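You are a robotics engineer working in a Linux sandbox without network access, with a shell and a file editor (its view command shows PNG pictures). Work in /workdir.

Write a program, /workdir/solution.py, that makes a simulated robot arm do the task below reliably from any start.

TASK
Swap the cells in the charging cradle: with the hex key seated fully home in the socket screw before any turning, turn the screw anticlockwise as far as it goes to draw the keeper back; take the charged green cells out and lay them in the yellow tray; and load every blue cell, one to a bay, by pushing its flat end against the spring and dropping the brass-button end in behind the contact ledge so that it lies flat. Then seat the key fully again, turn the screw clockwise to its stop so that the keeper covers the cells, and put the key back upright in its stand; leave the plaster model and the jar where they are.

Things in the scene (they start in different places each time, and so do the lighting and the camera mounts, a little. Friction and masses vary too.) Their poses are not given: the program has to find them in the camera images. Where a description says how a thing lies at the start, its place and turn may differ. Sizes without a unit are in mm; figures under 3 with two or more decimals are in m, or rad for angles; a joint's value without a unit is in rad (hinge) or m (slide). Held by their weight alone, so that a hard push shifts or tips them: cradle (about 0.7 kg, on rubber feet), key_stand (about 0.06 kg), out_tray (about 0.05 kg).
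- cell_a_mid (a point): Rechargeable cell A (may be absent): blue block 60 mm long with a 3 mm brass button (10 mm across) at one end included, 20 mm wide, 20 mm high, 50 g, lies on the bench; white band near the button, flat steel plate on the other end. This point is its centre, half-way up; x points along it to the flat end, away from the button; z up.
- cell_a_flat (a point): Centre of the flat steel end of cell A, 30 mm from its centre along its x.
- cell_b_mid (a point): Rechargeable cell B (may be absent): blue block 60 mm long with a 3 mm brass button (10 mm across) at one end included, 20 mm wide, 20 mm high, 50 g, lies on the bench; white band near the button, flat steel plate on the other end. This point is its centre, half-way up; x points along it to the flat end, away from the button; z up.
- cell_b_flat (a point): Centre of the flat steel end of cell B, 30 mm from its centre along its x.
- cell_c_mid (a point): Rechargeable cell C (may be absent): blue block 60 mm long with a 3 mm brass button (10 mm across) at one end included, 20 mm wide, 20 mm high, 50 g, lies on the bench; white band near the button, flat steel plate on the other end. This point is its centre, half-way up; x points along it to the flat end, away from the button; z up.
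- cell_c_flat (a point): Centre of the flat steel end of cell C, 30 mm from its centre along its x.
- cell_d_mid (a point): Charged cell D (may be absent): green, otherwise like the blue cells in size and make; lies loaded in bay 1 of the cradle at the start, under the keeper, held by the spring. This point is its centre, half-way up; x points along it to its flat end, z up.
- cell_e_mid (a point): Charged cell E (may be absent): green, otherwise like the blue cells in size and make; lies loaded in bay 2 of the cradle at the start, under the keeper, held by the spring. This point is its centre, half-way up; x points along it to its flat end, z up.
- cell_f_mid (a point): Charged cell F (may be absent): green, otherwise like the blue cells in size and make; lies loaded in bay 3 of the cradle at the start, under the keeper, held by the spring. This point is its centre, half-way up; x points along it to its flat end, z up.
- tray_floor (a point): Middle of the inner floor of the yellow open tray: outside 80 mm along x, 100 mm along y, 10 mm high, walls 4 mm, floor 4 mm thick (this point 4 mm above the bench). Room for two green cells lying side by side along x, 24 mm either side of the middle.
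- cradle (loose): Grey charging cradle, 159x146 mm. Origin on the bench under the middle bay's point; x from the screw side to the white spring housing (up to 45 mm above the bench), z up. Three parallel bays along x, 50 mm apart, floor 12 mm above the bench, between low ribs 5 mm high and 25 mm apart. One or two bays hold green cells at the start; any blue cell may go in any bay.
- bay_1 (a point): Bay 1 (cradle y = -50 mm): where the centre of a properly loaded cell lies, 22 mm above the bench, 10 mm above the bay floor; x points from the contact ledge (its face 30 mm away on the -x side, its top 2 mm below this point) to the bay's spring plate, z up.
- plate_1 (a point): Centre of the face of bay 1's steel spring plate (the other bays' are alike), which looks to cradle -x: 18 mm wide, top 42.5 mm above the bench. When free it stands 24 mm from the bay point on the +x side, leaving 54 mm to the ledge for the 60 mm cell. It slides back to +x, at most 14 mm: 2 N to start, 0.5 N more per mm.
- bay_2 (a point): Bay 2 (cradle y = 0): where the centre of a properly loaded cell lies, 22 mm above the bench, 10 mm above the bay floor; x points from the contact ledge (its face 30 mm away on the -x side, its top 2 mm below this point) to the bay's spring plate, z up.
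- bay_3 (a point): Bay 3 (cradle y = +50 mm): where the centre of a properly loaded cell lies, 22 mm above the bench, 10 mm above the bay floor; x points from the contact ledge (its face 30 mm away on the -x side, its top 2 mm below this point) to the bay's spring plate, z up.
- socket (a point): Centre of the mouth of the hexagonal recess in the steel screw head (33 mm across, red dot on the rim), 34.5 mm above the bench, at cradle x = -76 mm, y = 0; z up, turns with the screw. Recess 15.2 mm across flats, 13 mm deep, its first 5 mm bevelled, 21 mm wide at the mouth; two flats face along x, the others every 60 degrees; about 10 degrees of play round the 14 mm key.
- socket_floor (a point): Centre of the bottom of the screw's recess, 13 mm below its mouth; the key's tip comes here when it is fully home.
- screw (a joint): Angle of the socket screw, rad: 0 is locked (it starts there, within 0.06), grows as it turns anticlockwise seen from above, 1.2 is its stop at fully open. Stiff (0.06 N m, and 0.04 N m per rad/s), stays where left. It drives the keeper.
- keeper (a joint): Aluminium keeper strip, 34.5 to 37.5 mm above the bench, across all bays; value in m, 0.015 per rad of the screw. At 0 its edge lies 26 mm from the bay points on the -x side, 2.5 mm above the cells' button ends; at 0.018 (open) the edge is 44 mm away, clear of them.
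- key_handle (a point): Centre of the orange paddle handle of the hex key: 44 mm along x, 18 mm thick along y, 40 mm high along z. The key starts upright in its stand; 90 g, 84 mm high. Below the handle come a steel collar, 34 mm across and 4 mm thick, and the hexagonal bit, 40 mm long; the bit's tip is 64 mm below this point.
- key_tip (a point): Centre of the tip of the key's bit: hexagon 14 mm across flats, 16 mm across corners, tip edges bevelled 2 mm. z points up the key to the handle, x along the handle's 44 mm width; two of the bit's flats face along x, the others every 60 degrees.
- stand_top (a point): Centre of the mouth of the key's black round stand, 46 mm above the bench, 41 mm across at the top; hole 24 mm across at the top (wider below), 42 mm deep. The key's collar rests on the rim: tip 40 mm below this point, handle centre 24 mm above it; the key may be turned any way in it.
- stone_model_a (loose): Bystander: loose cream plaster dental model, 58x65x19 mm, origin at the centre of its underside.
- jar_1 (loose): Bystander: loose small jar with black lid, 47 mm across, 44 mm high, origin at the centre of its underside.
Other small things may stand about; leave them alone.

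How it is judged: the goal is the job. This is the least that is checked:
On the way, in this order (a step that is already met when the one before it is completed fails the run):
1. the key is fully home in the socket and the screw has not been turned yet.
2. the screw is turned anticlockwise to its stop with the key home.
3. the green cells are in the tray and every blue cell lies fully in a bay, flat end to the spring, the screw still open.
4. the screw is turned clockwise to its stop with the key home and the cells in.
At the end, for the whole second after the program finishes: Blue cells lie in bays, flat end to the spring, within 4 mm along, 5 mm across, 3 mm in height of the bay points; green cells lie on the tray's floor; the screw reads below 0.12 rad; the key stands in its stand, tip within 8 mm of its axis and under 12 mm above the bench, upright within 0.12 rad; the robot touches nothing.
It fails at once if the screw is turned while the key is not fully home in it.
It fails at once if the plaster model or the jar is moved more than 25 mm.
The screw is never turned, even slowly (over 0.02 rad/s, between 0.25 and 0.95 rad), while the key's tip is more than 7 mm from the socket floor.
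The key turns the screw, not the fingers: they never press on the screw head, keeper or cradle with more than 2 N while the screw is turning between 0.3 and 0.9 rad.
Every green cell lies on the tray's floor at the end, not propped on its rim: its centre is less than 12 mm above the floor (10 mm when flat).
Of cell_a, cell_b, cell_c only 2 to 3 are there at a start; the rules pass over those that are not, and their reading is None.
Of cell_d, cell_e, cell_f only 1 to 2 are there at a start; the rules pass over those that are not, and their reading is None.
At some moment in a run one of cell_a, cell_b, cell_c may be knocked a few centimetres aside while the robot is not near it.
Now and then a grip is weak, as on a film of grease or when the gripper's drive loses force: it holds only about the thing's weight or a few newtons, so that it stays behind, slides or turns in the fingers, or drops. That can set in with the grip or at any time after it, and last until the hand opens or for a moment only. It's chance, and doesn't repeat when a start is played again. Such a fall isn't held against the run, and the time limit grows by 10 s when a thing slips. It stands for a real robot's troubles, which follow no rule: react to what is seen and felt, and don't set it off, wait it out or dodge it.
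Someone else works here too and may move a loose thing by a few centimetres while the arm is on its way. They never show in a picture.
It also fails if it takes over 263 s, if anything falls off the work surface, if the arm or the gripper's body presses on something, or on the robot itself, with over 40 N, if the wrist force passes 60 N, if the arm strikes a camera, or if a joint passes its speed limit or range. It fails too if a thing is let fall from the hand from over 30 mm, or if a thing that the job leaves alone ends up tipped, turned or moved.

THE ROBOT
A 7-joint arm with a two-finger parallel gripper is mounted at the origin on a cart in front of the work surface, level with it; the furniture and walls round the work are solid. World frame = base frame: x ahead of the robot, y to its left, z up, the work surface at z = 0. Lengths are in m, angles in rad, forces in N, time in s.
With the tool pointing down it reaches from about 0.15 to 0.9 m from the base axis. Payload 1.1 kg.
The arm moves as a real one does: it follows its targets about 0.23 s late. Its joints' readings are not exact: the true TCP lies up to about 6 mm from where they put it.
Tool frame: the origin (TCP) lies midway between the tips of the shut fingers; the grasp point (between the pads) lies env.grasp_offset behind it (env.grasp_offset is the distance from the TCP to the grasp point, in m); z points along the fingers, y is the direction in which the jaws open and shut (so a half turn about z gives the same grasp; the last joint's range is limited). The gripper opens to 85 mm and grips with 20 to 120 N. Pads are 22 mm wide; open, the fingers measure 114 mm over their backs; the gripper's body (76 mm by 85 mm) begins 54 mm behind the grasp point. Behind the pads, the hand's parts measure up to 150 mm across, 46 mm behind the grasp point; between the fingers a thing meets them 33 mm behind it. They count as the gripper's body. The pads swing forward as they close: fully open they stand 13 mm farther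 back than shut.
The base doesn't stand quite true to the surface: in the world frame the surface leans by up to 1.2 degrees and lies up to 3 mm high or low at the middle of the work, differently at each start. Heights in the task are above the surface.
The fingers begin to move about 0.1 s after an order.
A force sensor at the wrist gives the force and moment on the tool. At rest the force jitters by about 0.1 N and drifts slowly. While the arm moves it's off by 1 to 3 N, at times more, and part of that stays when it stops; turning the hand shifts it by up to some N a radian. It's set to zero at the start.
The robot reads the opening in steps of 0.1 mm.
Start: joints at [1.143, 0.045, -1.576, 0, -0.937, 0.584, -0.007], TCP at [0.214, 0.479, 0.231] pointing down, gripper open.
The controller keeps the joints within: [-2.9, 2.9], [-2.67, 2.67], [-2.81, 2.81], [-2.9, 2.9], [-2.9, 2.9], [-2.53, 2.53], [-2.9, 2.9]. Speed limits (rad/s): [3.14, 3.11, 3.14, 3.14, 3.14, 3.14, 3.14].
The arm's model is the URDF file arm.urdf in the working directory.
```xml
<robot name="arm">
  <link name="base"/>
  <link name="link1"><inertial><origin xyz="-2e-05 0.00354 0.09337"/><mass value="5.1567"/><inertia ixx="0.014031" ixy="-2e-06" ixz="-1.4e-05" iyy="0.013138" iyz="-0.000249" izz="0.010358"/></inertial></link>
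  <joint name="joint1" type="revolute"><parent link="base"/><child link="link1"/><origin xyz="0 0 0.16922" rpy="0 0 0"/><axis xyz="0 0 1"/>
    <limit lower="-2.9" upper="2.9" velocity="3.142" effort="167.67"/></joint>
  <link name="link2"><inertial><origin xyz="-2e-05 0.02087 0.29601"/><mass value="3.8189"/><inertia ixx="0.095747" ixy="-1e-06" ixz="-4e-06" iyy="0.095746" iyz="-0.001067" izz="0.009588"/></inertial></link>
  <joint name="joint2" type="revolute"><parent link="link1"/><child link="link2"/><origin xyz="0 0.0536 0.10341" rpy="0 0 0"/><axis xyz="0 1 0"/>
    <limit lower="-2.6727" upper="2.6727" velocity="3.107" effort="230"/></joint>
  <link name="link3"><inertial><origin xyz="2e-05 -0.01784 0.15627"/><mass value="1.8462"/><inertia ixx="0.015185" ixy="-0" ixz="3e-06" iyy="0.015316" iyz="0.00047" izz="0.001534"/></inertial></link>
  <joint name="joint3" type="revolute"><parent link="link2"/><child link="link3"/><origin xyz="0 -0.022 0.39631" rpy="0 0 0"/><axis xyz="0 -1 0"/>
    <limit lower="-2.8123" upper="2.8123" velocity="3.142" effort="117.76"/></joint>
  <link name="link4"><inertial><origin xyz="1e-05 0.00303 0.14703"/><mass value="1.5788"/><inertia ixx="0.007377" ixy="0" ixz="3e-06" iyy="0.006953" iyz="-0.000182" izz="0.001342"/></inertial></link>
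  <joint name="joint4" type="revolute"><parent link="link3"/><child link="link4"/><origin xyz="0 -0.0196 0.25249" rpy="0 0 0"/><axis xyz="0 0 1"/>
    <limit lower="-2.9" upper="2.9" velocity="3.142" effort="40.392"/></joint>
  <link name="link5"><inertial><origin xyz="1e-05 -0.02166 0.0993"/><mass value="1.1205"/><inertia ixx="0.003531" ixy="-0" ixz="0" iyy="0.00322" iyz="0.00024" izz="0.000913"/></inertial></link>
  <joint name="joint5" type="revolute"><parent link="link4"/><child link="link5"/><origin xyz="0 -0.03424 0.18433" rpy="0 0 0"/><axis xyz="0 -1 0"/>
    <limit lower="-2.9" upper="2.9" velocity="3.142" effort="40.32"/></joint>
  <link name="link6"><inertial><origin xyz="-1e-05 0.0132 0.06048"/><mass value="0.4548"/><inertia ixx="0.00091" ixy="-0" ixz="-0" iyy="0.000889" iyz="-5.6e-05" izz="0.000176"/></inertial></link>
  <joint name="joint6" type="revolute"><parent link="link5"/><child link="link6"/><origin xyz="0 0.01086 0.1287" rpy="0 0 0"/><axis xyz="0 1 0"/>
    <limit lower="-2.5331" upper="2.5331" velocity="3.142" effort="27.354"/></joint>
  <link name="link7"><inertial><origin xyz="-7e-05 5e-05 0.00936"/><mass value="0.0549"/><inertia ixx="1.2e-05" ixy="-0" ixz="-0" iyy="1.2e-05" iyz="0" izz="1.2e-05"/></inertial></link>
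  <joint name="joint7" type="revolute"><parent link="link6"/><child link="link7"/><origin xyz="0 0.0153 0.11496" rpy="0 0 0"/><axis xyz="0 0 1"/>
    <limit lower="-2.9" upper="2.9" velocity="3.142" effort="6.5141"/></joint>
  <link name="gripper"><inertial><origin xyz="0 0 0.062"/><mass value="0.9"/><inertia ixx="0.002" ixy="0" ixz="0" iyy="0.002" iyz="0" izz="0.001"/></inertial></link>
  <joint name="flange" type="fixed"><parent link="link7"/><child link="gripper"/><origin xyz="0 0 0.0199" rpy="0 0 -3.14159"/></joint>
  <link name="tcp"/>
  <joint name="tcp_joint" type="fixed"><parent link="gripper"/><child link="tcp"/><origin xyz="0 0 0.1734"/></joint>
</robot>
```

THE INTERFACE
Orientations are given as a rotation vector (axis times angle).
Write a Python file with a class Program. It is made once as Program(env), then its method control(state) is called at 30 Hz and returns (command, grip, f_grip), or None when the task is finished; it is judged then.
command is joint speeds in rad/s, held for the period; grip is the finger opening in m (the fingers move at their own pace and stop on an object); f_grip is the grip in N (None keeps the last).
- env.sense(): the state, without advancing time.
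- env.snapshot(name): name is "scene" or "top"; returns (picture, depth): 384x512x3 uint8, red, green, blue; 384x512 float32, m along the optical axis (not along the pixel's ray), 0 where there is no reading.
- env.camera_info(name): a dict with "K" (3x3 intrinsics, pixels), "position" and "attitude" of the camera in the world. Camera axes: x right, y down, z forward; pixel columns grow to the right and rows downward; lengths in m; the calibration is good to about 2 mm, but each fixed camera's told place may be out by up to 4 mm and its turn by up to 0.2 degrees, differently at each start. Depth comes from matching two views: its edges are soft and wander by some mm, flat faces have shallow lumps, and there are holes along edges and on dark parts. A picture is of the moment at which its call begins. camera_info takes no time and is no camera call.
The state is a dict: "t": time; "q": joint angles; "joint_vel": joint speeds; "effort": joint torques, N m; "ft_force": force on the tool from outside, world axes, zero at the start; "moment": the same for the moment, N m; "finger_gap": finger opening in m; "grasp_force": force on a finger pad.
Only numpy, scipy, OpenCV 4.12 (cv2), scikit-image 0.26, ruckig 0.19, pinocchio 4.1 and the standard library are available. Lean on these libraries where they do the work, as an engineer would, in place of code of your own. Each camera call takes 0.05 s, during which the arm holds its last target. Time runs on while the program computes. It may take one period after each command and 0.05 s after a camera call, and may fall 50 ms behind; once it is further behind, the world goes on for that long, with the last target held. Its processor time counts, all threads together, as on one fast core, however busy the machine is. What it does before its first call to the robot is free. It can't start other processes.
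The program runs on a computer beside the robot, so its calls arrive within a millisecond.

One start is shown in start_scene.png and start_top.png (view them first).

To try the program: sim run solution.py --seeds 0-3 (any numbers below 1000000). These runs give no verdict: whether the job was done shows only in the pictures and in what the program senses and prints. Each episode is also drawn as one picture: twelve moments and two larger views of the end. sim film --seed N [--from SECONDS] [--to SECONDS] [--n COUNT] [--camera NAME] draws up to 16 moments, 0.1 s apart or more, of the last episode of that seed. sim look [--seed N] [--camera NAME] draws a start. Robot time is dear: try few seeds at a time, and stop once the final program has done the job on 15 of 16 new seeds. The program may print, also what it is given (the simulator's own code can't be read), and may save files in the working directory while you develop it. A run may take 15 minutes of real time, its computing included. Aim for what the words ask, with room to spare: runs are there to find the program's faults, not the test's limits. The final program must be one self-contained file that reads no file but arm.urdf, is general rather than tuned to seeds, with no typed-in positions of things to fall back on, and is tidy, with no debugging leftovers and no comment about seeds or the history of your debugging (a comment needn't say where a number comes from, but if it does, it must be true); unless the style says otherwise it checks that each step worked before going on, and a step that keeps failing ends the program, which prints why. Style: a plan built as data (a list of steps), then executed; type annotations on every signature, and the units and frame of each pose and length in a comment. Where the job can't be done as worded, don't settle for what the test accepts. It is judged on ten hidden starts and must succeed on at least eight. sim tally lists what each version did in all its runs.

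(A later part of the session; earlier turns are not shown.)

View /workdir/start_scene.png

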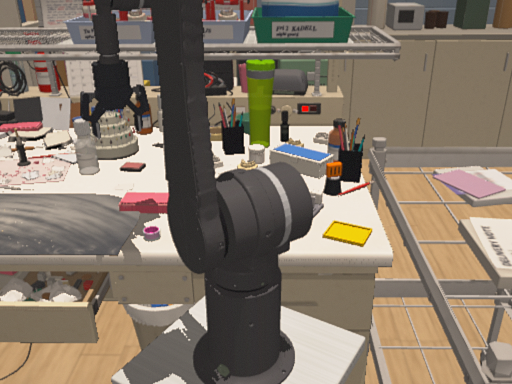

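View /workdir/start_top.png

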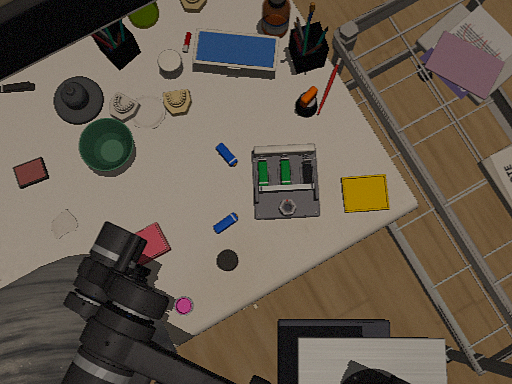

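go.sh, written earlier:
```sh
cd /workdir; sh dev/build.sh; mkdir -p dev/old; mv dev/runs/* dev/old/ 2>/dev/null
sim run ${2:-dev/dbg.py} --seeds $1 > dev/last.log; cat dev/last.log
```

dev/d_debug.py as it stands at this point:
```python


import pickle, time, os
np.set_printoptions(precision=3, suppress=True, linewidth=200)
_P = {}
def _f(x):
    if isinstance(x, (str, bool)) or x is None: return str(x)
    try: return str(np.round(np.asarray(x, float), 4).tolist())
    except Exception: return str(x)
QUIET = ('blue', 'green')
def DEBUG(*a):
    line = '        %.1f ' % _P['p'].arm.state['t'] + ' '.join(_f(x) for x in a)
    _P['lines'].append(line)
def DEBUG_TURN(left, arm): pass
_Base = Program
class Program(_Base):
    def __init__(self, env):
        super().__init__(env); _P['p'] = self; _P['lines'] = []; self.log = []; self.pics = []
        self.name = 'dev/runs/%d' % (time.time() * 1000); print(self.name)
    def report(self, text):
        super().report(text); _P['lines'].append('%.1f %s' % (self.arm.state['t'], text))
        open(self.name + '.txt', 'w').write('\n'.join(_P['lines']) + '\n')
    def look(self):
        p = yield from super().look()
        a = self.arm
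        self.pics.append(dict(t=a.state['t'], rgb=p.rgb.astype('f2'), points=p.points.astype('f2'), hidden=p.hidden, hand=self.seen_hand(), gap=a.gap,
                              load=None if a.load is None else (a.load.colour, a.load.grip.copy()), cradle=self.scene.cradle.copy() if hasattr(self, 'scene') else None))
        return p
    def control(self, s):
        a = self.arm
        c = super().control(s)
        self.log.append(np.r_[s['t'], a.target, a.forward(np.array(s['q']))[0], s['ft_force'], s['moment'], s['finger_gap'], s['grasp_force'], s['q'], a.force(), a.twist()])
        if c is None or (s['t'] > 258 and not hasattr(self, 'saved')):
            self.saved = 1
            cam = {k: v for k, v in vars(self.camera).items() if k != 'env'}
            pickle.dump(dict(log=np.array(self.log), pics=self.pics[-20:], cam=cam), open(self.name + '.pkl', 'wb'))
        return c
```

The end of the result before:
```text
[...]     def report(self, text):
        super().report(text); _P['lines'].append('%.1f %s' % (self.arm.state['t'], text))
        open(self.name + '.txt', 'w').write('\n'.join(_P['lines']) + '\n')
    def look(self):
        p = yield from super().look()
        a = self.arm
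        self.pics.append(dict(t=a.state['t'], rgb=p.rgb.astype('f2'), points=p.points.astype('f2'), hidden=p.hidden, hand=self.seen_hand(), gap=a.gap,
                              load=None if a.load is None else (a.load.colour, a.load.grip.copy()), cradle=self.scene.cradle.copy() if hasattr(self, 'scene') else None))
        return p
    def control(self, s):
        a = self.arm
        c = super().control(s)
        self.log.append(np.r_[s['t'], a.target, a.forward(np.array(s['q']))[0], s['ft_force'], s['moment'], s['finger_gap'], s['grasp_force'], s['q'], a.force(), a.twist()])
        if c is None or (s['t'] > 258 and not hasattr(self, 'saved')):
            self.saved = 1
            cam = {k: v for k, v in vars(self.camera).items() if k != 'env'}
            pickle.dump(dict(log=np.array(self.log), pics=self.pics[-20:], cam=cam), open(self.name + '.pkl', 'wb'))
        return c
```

```bash
cd /workdir; sim film --seed 32 --from 18.5 --to 21.3 --n 8 --camera top; python - <<'E'
exec(open('dev/ed.py').read())
edit('dev/d_debug.py',[("if c is None or (s['t'] > 258 and not hasattr(self, 'saved')):","if c is None or (s['t'] > 258 and not hasattr(self, 'saved')) or np.linalg.norm(s['ft_force']) > 42:\n            open(self.name + '.txt', 'w').write('\\n'.join(_P['lines']) + '\\n')")])
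E
cat dev/lg.py; cp dev/runs/*4049* dev/runs/*4689* dev/keep/; sh dev/go.sh 32
```

```text
picture: /workdir/pics/part_5_32.png
exec(open('dev/lib.py').read())
d=load(sys.argv[1] if len(sys.argv[1])>3 else int(sys.argv[1]));t0,t1=float(sys.argv[2]),float(sys.argv[3]);k=int(sys.argv[4])
L=d['log'];L=L[(L[:,0]>=t0)&(L[:,0]<=t1)][::k]
print('t | target xyz yaw | actual xyz | q7 | F lat(moment), Fz | twist | raw F | gap grip')
for r in L: print('%6.2f | %6.1f %6.1f %5.1f %6.3f | %6.1f %6.1f %5.1f | %6.3f | %5.1f %5.1f %5.1f | %6.3f | %5.1f %5.1f %5.1f | %4.1f %2.0f'%(r[0],*r[1:4]*1e3,r[4],*r[7:10]*1e3,r[24],*r[25:29],*r[10:13],r[16]*1e3,r[17]))
seed 32: ran (160.17 s, 4.92 s of it while the program computed)
  peaks (forces smoothed over 0.04 s; joint_speed as a share of its limit): {'wrist_N': 24.63, 'joint_speed': 0.73}; upsets: ['cell_c knocked at 22.3 s']
  printed:
    dev/runs/1799229142133
       1.6 s  match the arm to the camera
      12.6 s  open the keeper
      49.3 s  lay green cell 1 in the tray
      65.3 s  load blue cell 1
      88.9 s  load blue cell 2
      94.1 s    the cell was hemmed in and has to be taken afresh
     102.0 s  load blue cell 2
     123.4 s  shut the keeper
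     158.1 s  finished
seed 32 drawn, picture: /workdir/pics/film_65_32.png
1 run
```

View /workdir/pics/part_5_32.png

```bash
cd /workdir; sed -n 15,30p dev/runs/*2133.txt; python dev/lg.py 2133 18 23 2
```

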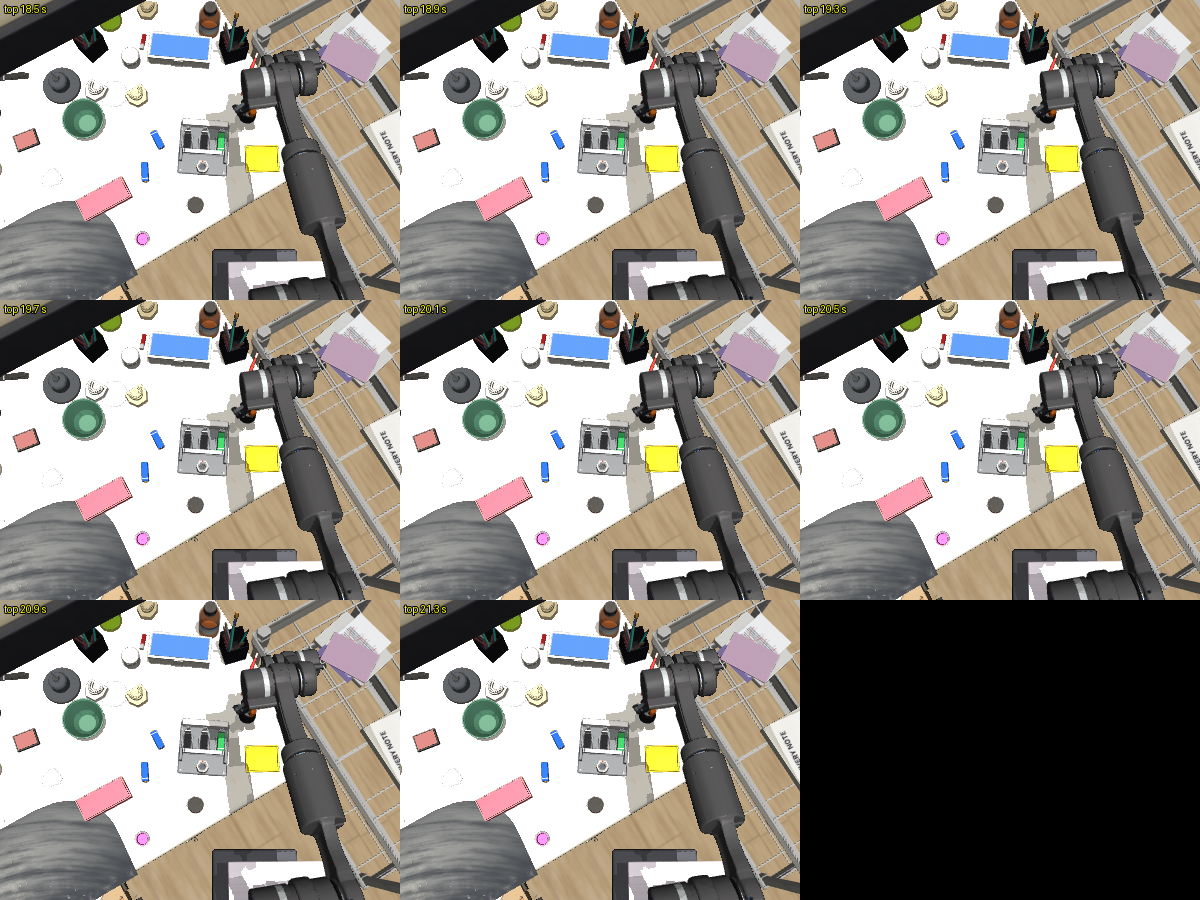

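```text
        12.6 green [0.498, 0.1849, 0.022, -0.0642, 0.0, 0.0] 0.9185 0.9702 0.8221
        12.6 key [0.5868, 0.1014, 0.006, 0.5598, 0.0, 0.0] 0.9691
        12.6 stand [0.5871, 0.1007] 0.7134 0.983
        12.6 survey [[1.9112, -49.9867]] []
12.6 open the keeper
        15.9 key [0.5869, 0.1015, 0.006, 0.5531, 0.0, 0.0] 0.9689
        20.1 grasp 17.082 59.1796 [-2.5309, -0.386, 7.1646]
        20.6 weak at lift
        22.0 grasp 17.082 60.1489 [-1.9112, 0.2451, 6.5827]
        25.6 grip orange [-1.0876, 1.254, -0.0026] 0.9017
        25.6 cradle [0.636, 0.2952] -0.0007 0.0862 0.7867
        30.8 peck [0.6243, 0.295, 1.1894] [-1.0971, -1.0839, 8.3424]
        35.0 stop 0.0199 0.0712 0.0967 [1.251, 0.0746, 1.1766]
        36.2 socket error [-1.2707, -0.3036, 0.0]
        37.3 out [0.0254, -0.0053, -0.2908]
        39.5 grip orange [-0.436, 0.3339, -0.0007] 0.9056
t | target xyz yaw | actual xyz | q7 | F lat(moment), Fz | twist | raw F | gap grip
 18.01 |  586.8  101.4  89.4  0.560 |  587.4  101.5  95.4 | -0.409 |  -0.1  -0.1  -0.3 |  0.007 |  -0.6  -0.4  -0.4 | 49.9  0
 18.07 |  586.8  101.4  87.9  0.560 |  587.4  101.5  93.9 | -0.409 |   0.0  -0.0  -0.0 |  0.028 |  -0.7  -0.3  -0.1 | 49.9  0
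 18.14 |  586.8  101.4  86.5  0.560 |  587.4  101.5  92.5 | -0.409 |  -0.1   0.1  -0.1 | -0.002 |  -0.3   0.4  -0.2 | 49.9  0
 18.21 |  586.8  101.4  85.0  0.560 |  587.4  101.5  91.1 | -0.409 |   0.1  -0.0   0.0 |  0.000 |  -0.7   0.5  -0.0 | 49.9  0
 18.27 |  586.8  101.4  83.5  0.560 |  587.4  101.5  89.6 | -0.409 |   0.1   0.1   0.1 |  0.001 |  -0.4  -0.1  -0.0 | 49.9  0
 18.34 |  586.8  101.4  82.1  0.560 |  587.4  101.5  88.2 | -0.409 |   0.0  -0.1  -0.2 | -0.001 |  -0.8  -0.5  -0.3 | 49.9  0
 18.41 |  586.8  101.4  80.6  0.560 |  587.4  101.5  86.7 | -0.409 |   0.0  -0.0  -0.4 |  0.002 |  -0.4  -0.5  -0.5 | 49.9  0
 18.48 |  586.8  101.4  79.2  0.560 |  587.4  101.5  85.3 | -0.409 |  -0.0  -0.1   0.1 | -0.006 |  -0.1  -0.3   0.0 | 49.9  0
 18.54 |  586.8  101.4  77.7  0.560 |  587.4  101.5  83.8 | -0.409 |  -0.0   0.1  -0.1 | -0.008 |  -0.4  -0.2  -0.2 | 49.9  0
 18.61 |  586.8  101.4  76.3  0.560 |  587.4  101.5  82.4 | -0.409 |   0.0   0.0   0.3 | -0.007 |  -0.3  -0.1   0.2 | 49.9  0
 18.68 |  586.8  101.4  74.8  0.560 |  587.4  101.5  80.9 | -0.409 |  -0.0  -0.0  -0.2 | -0.008 |  -0.0  -0.0  -0.3 | 49.9  0
 18.74 |  586.8  101.4  73.4  0.560 |  587.4  101.5  79.5 | -0.409 |   0.0  -0.0   0.7 |  0.005 |   0.2  -0.4   0.6 | 49.9  0
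 18.81 |  586.8  101.4  71.9  0.560 |  587.4  101.5  78.0 | -0.409 |  -0.0   0.2   0.9 |  0.003 |  -0.4  -0.8   0.8 | 49.9  0
 18.88 |  586.8  101.4  70.5  0.560 |  587.4  101.5  76.6 | -0.409 |  -0.0   0.0   0.4 |  0.005 |   0.2  -0.5   0.3 | 49.9  0
 18.94 |  586.8  101.4  69.0  0.560 |  587.4  101.5  75.1 | -0.409 |   0.0   0.0  -0.5 | -0.005 |  -0.1  -0.3  -0.6 | 49.9  0
 19.01 |  586.8  101.4  67.5  0.560 |  587.5  101.5  73.7 | -0.409 |  -0.1   0.0  -0.3 |  0.012 |   0.1   0.6  -0.4 | 49.9  0
 19.07 |  586.8  101.4  66.1  0.560 |  587.5  101.5  72.2 | -0.409 |  -0.0   0.0  -0.0 |  0.015 |  -0.6  -0.2  -0.1 | 49.9  0
 19.14 |  586.8  101.4  64.6  0.560 |  587.5  101.5  70.7 | -0.409 |   0.0   0.0  -0.3 | -0.003 |  -0.4   0.0  -0.4 | 49.9  0
 19.21 |  586.8  101.4  63.2  0.560 |  587.5  101.5  69.3 | -0.409 |  -0.1   0.0   0.2 |  0.001 |  -0.0   0.2   0.1 | 49.9  0
 19.27 |  586.8  101.4  61.7  0.560 |  587.5  101.5  67.8 | -0.409 |   0.0   0.0   0.1 |  0.010 |  -0.8   0.2   0.0 | 49.9  0
 19.34 |  586.8  101.4  61.0  0.560 |  587.5  101.5  66.4 | -0.409 |   0.0   0.1   0.4 |  0.000 |  -0.5   0.0   0.3 | 49.9  0
 19.41 |  586.8  101.4  61.0  0.560 |  587.5  101.5  64.9 | -0.409 |  -0.1   0.0   0.6 |  0.004 |  -0.0   0.4   0.5 | 49.9  0
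 19.48 |  586.8  101.4  61.0  0.560 |  587.4  101.5  63.6 | -0.409 |  -0.0  -0.0   0.3 |  0.015 |  -0.4   0.5   0.2 | 49.9  0
 19.54 |  586.8  101.4  61.0  0.560 |  587.3  101.4  62.7 | -0.409 |   0.0  -0.0   0.1 | -0.006 |  -0.2   0.1  -0.0 | 49.9  0
 19.61 |  586.8  101.4  61.0  0.560 |  587.3  101.4  62.2 | -0.409 |  -0.1  -0.0   0.1 |  0.011 |  -0.4   0.0   0.1 | 49.9  0
 19.68 |  586.8  101.4  61.0  0.560 |  587.4  101.5  62.0 | -0.409 |  -0.1   0.0  -0.0 |  0.000 |  -0.5  -0.2  -0.1 | 49.9  0
 19.74 |  586.8  101.4  61.0  0.560 |  587.5  101.5  61.9 | -0.409 |  -0.1   0.0  -0.0 |  0.005 |  -0.4  -0.3  -0.1 | 49.9  0
 19.81 |  586.8  101.4  61.0  0.560 |  587.5  101.5  61.9 | -0.409 |   0.0  -0.1  -0.2 | -0.000 |  -0.6  -0.4  -0.3 | 46.4  0
 19.88 |  586.8  101.4  61.0  0.560 |  587.5  101.5  61.8 | -0.409 |  -0.1  -0.0  -0.0 |  0.005 |  -0.5  -0.2  -0.1 | 36.8  0
 19.94 |  586.8  101.4  61.0  0.560 |  587.5  101.5  61.8 | -0.409 |  -0.1   0.0   0.0 |  0.004 |  -0.5  -0.2  -0.1 | 26.7  0
 20.01 |  586.8  101.4  61.0  0.560 |  587.5  101.5  61.8 | -0.409 |  -3.2   0.6   9.3 |  0.059 |  -3.1   0.1   9.2 | 17.1 53
 20.07 |  586.8  101.4  61.0  0.560 |  587.5  101.5  61.8 | -0.409 |  -1.9  -0.3   7.2 |  0.014 |  -2.9  -0.4   7.1 | 17.1 59
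 20.14 |  586.8  101.4  61.7  0.560 |  587.5  101.5  61.8 | -0.409 |  -2.0  -0.4   6.9 |  0.006 |  -2.7  -0.6   6.8 | 17.1 59
 20.21 |  586.8  101.4  64.4  0.560 |  587.6  101.5  61.8 | -0.409 |  -0.7   0.8   3.9 |  0.035 |  -1.4   0.6   3.8 | 17.1 59
 20.27 |  586.8  101.4  69.2  0.560 |  587.5  101.6  61.8 | -0.409 |   0.1   0.3   0.7 |  0.014 |  -0.5   0.4   0.6 | 17.7 21
 20.34 |  586.8  101.4  75.0  0.560 |  587.5  101.6  61.8 | -0.409 |   0.1   0.2   0.2 |  0.015 |  -0.3   0.3   0.1 | 17.8 14
 20.41 |  586.8  101.4  80.5  0.560 |  587.5  101.5  61.9 | -0.409 |   0.0   0.0  -1.1 |  0.007 |   0.3  -0.4  -1.2 | 17.8 14
 20.48 |  586.8  101.4  84.3  0.560 |  585.8  101.3  63.4 | -0.409 |  -0.0  -0.0  -1.5 | -0.010 |  -1.0  -0.3  -1.6 | 17.8 14
 20.54 |  586.8  101.4  85.8  0.560 |  584.6  101.1  67.5 | -0.409 |  -0.2  -0.0  -1.6 |  0.013 |  -0.8  -0.0  -1.7 | 17.8 13
 20.61 |  586.8  101.4  86.0  0.560 |  585.5  101.3  73.3 | -0.409 |   0.0   0.0  -0.7 |  0.001 |  -0.3   0.6  -0.8 | 17.8 13
 20.68 |  586.8  101.4  85.8  0.560 |  586.9  101.5  78.7 | -0.409 |   0.0  -0.0   0.5 |  0.004 |   0.2   0.6   0.4 | 17.8 13
 20.74 |  586.8  101.4  84.2  0.560 |  587.6  101.7  82.3 | -0.409 |   0.0  -0.0  -0.1 |  0.012 |  -1.1   1.0  -0.2 | 17.8 14
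 20.81 |  586.8  101.4  80.4  0.560 |  587.7  101.7  84.2 | -0.409 |   0.0   0.0  -1.2 |  0.025 |  -0.6   0.2  -1.2 | 17.8 14
 20.88 |  586.8  101.4  74.9  0.560 |  587.7  101.7  84.7 | -0.409 |  -0.0   0.0  -0.6 |  0.010 |  -0.3  -0.1  -0.7 | 17.8 14
 20.94 |  586.8  101.4  69.1  0.560 |  587.7  101.7  84.7 | -0.409 |  -0.0  -0.0  -0.9 |  0.010 |  -0.8  -0.1  -1.0 | 17.8 14
 21.01 |  586.8  101.4  64.3  0.560 |  587.6  101.7  84.5 | -0.409 |  -0.1   0.0   0.0 | -0.006 |  -0.9   0.1  -0.1 | 17.8 14
 21.07 |  586.8  101.4  61.7  0.560 |  588.9  101.9  82.4 | -0.409 |   0.1  -0.0  -0.1 |  0.014 |  -1.1   0.5  -0.2 | 17.8 14
 21.14 |  586.8  101.4  61.0  0.560 |  589.6  101.9  77.8 | -0.409 |   0.1   0.0  -0.4 |  0.012 |  -0.6   0.3  -0.5 | 17.8 14
 21.21 |  586.8  101.4  61.0  0.560 |  588.6  101.8  72.2 | -0.409 |  -0.1  -0.1  -1.2 |  0.002 |  -0.3   0.2  -1.3 | 17.8 14
 21.27 |  586.8  101.4  61.0  0.560 |  587.5  101.6  67.7 | -0.409 |   0.0  -0.0  -1.2 |  0.017 |  -0.6   0.2  -1.3 | 17.8 14
 21.34 |  586.8  101.4  61.0  0.560 |  587.1  101.5  64.9 | -0.409 |  -0.1  -0.0  -1.5 |  0.008 |  -0.5  -0.1  -1.6 | 17.8 14
 21.41 |  586.8  101.4  61.0  0.560 |  587.2  101.5  63.5 | -0.409 |  -0.0  -0.0  -1.3 | -0.000 |   0.1  -0.3  -1.4 | 17.8 14
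 21.48 |  586.8  101.4  61.0  0.560 |  587.4  101.5  62.9 | -0.409 |  -0.0   0.0  -1.2 |  0.015 |  -0.1  -0.3  -1.3 | 17.8 14
 21.54 |  586.8  101.4  61.0  0.560 |  587.5  101.6  62.6 | -0.409 |  -0.0  -0.0  -1.0 | -0.007 |  -0.1  -0.3  -1.0 | 17.8 14
 21.61 |  586.8  101.4  61.0  0.560 |  587.6  101.6  62.4 | -0.409 |  -0.1  -0.0   0.1 |  0.005 |   0.1  -0.1  -0.0 | 21.3  0
 21.68 |  586.8  101.4  61.0  0.560 |  587.8  101.6  62.3 | -0.409 |   0.0  -0.0   0.2 | -0.013 |  -0.1  -0.0   0.1 | 27.6  0
 21.74 |  586.8  101.4  61.0  0.560 |  587.8  101.6  62.2 | -0.409 |  -0.1   0.0   0.1 | -0.000 |  -0.2  -0.1  -0.0 | 27.7  0
 21.81 |  586.8  101.4  61.0  0.560 |  587.7  101.6  62.1 | -0.409 |  -0.1   0.0   0.1 |  0.005 |  -0.3  -0.5   0.0 | 27.7  0
 21.88 |  586.8  101.4  61.0  0.560 |  587.6  101.6  62.0 | -0.409 |  -0.0   0.0  -0.0 |  0.004 |  -0.1  -0.2  -0.1 | 24.2  0
 21.94 |  586.8  101.4  61.0  0.560 |  587.6  101.6  62.0 | -0.409 |  -1.7   0.0   4.9 |  0.002 |  -1.5   0.2   4.8 | 17.1 59
 22.01 |  586.8  101.4  61.0  0.560 |  587.6  101.6  62.0 | -0.409 |  -1.4   0.2   6.6 |  0.004 |  -1.8   0.2   6.5 | 17.1 60
 22.07 |  586.8  101.4  61.7  0.560 |  587.6  101.6  62.0 | -0.409 |  -1.4   0.2   6.9 |  0.004 |  -1.9  -0.2   6.8 | 17.1 60
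 22.14 |  586.8  101.4  64.4  0.560 |  587.6  101.6  62.0 | -0.409 |  -1.4   0.1   7.0 |  0.002 |  -2.0   0.2   6.9 | 17.1 60
 22.21 |  586.8  101.4  69.2  0.560 |  587.6  101.6  62.0 | -0.409 |  -1.5   0.1   6.8 |  0.015 |  -2.0   0.3   6.7 | 17.1 60
 22.27 |  586.8  101.4  75.0  0.560 |  587.6  101.6  62.0 | -0.409 |  -1.4   0.1   6.8 |  0.008 |  -1.9   0.2   6.7 | 17.1 60
 22.34 |  586.8  101.4  80.5  0.560 |  587.6  101.6  62.1 | -0.409 |  -0.1   0.3   0.7 | -0.011 |  -0.3   0.5   0.6 | 17.1 59
 22.41 |  586.8  101.4  84.3  0.560 |  586.4  101.4  63.3 | -0.409 |   0.1   0.0  -1.9 |  0.007 |  -0.2   0.2  -2.0 | 17.1 59
 22.48 |  586.8  101.4  85.8  0.560 |  584.6  101.1  66.9 | -0.409 |  -0.3  -0.0  -0.8 |  0.001 |  -0.7  -0.1  -0.9 | 17.1 59
 22.54 |  586.8  101.4  86.0  0.560 |  585.3  101.3  72.5 | -0.409 |   0.0  -0.0  -1.0 |  0.008 |  -0.4   0.1  -1.1 | 17.1 59
 22.61 |  586.8  101.4  86.3  0.560 |  586.7  101.5  78.0 | -0.409 |   0.0   0.0  -0.5 | -0.004 |  -0.0   1.1  -0.6 | 17.1 59
 22.68 |  586.8  101.4  88.7  0.560 |  587.5  101.6  81.9 | -0.409 |   0.0  -0.0  -0.5 | -0.000 |  -0.8  -0.6  -0.6 | 17.1 59
 22.74 |  586.8  101.4  94.4  0.560 |  587.6  101.7  84.2 | -0.409 |   0.0   0.0  -1.0 | -0.019 |   0.8  -0.7  -1.1 | 17.1 59
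 22.81 |  586.8  101.4 102.3  0.560 |  587.3  101.6  85.9 | -0.409 |  -0.0  -0.0  -1.2 |  0.006 |  -0.2   0.2  -1.3 | 17.1 59
 22.88 |  586.8  101.4 110.6  0.560 |  586.8  101.5  88.4 | -0.409 |  -0.0  -0.0  -0.8 |  0.003 |   0.6   1.0  -0.8 | 17.1 59
 22.94 |  586.8  101.4 117.1  0.560 |  586.6  101.5  92.9 | -0.409 |  -0.1   0.0  -0.6 |  0.007 |  -0.2  -0.1  -0.7 | 17.1 59
```

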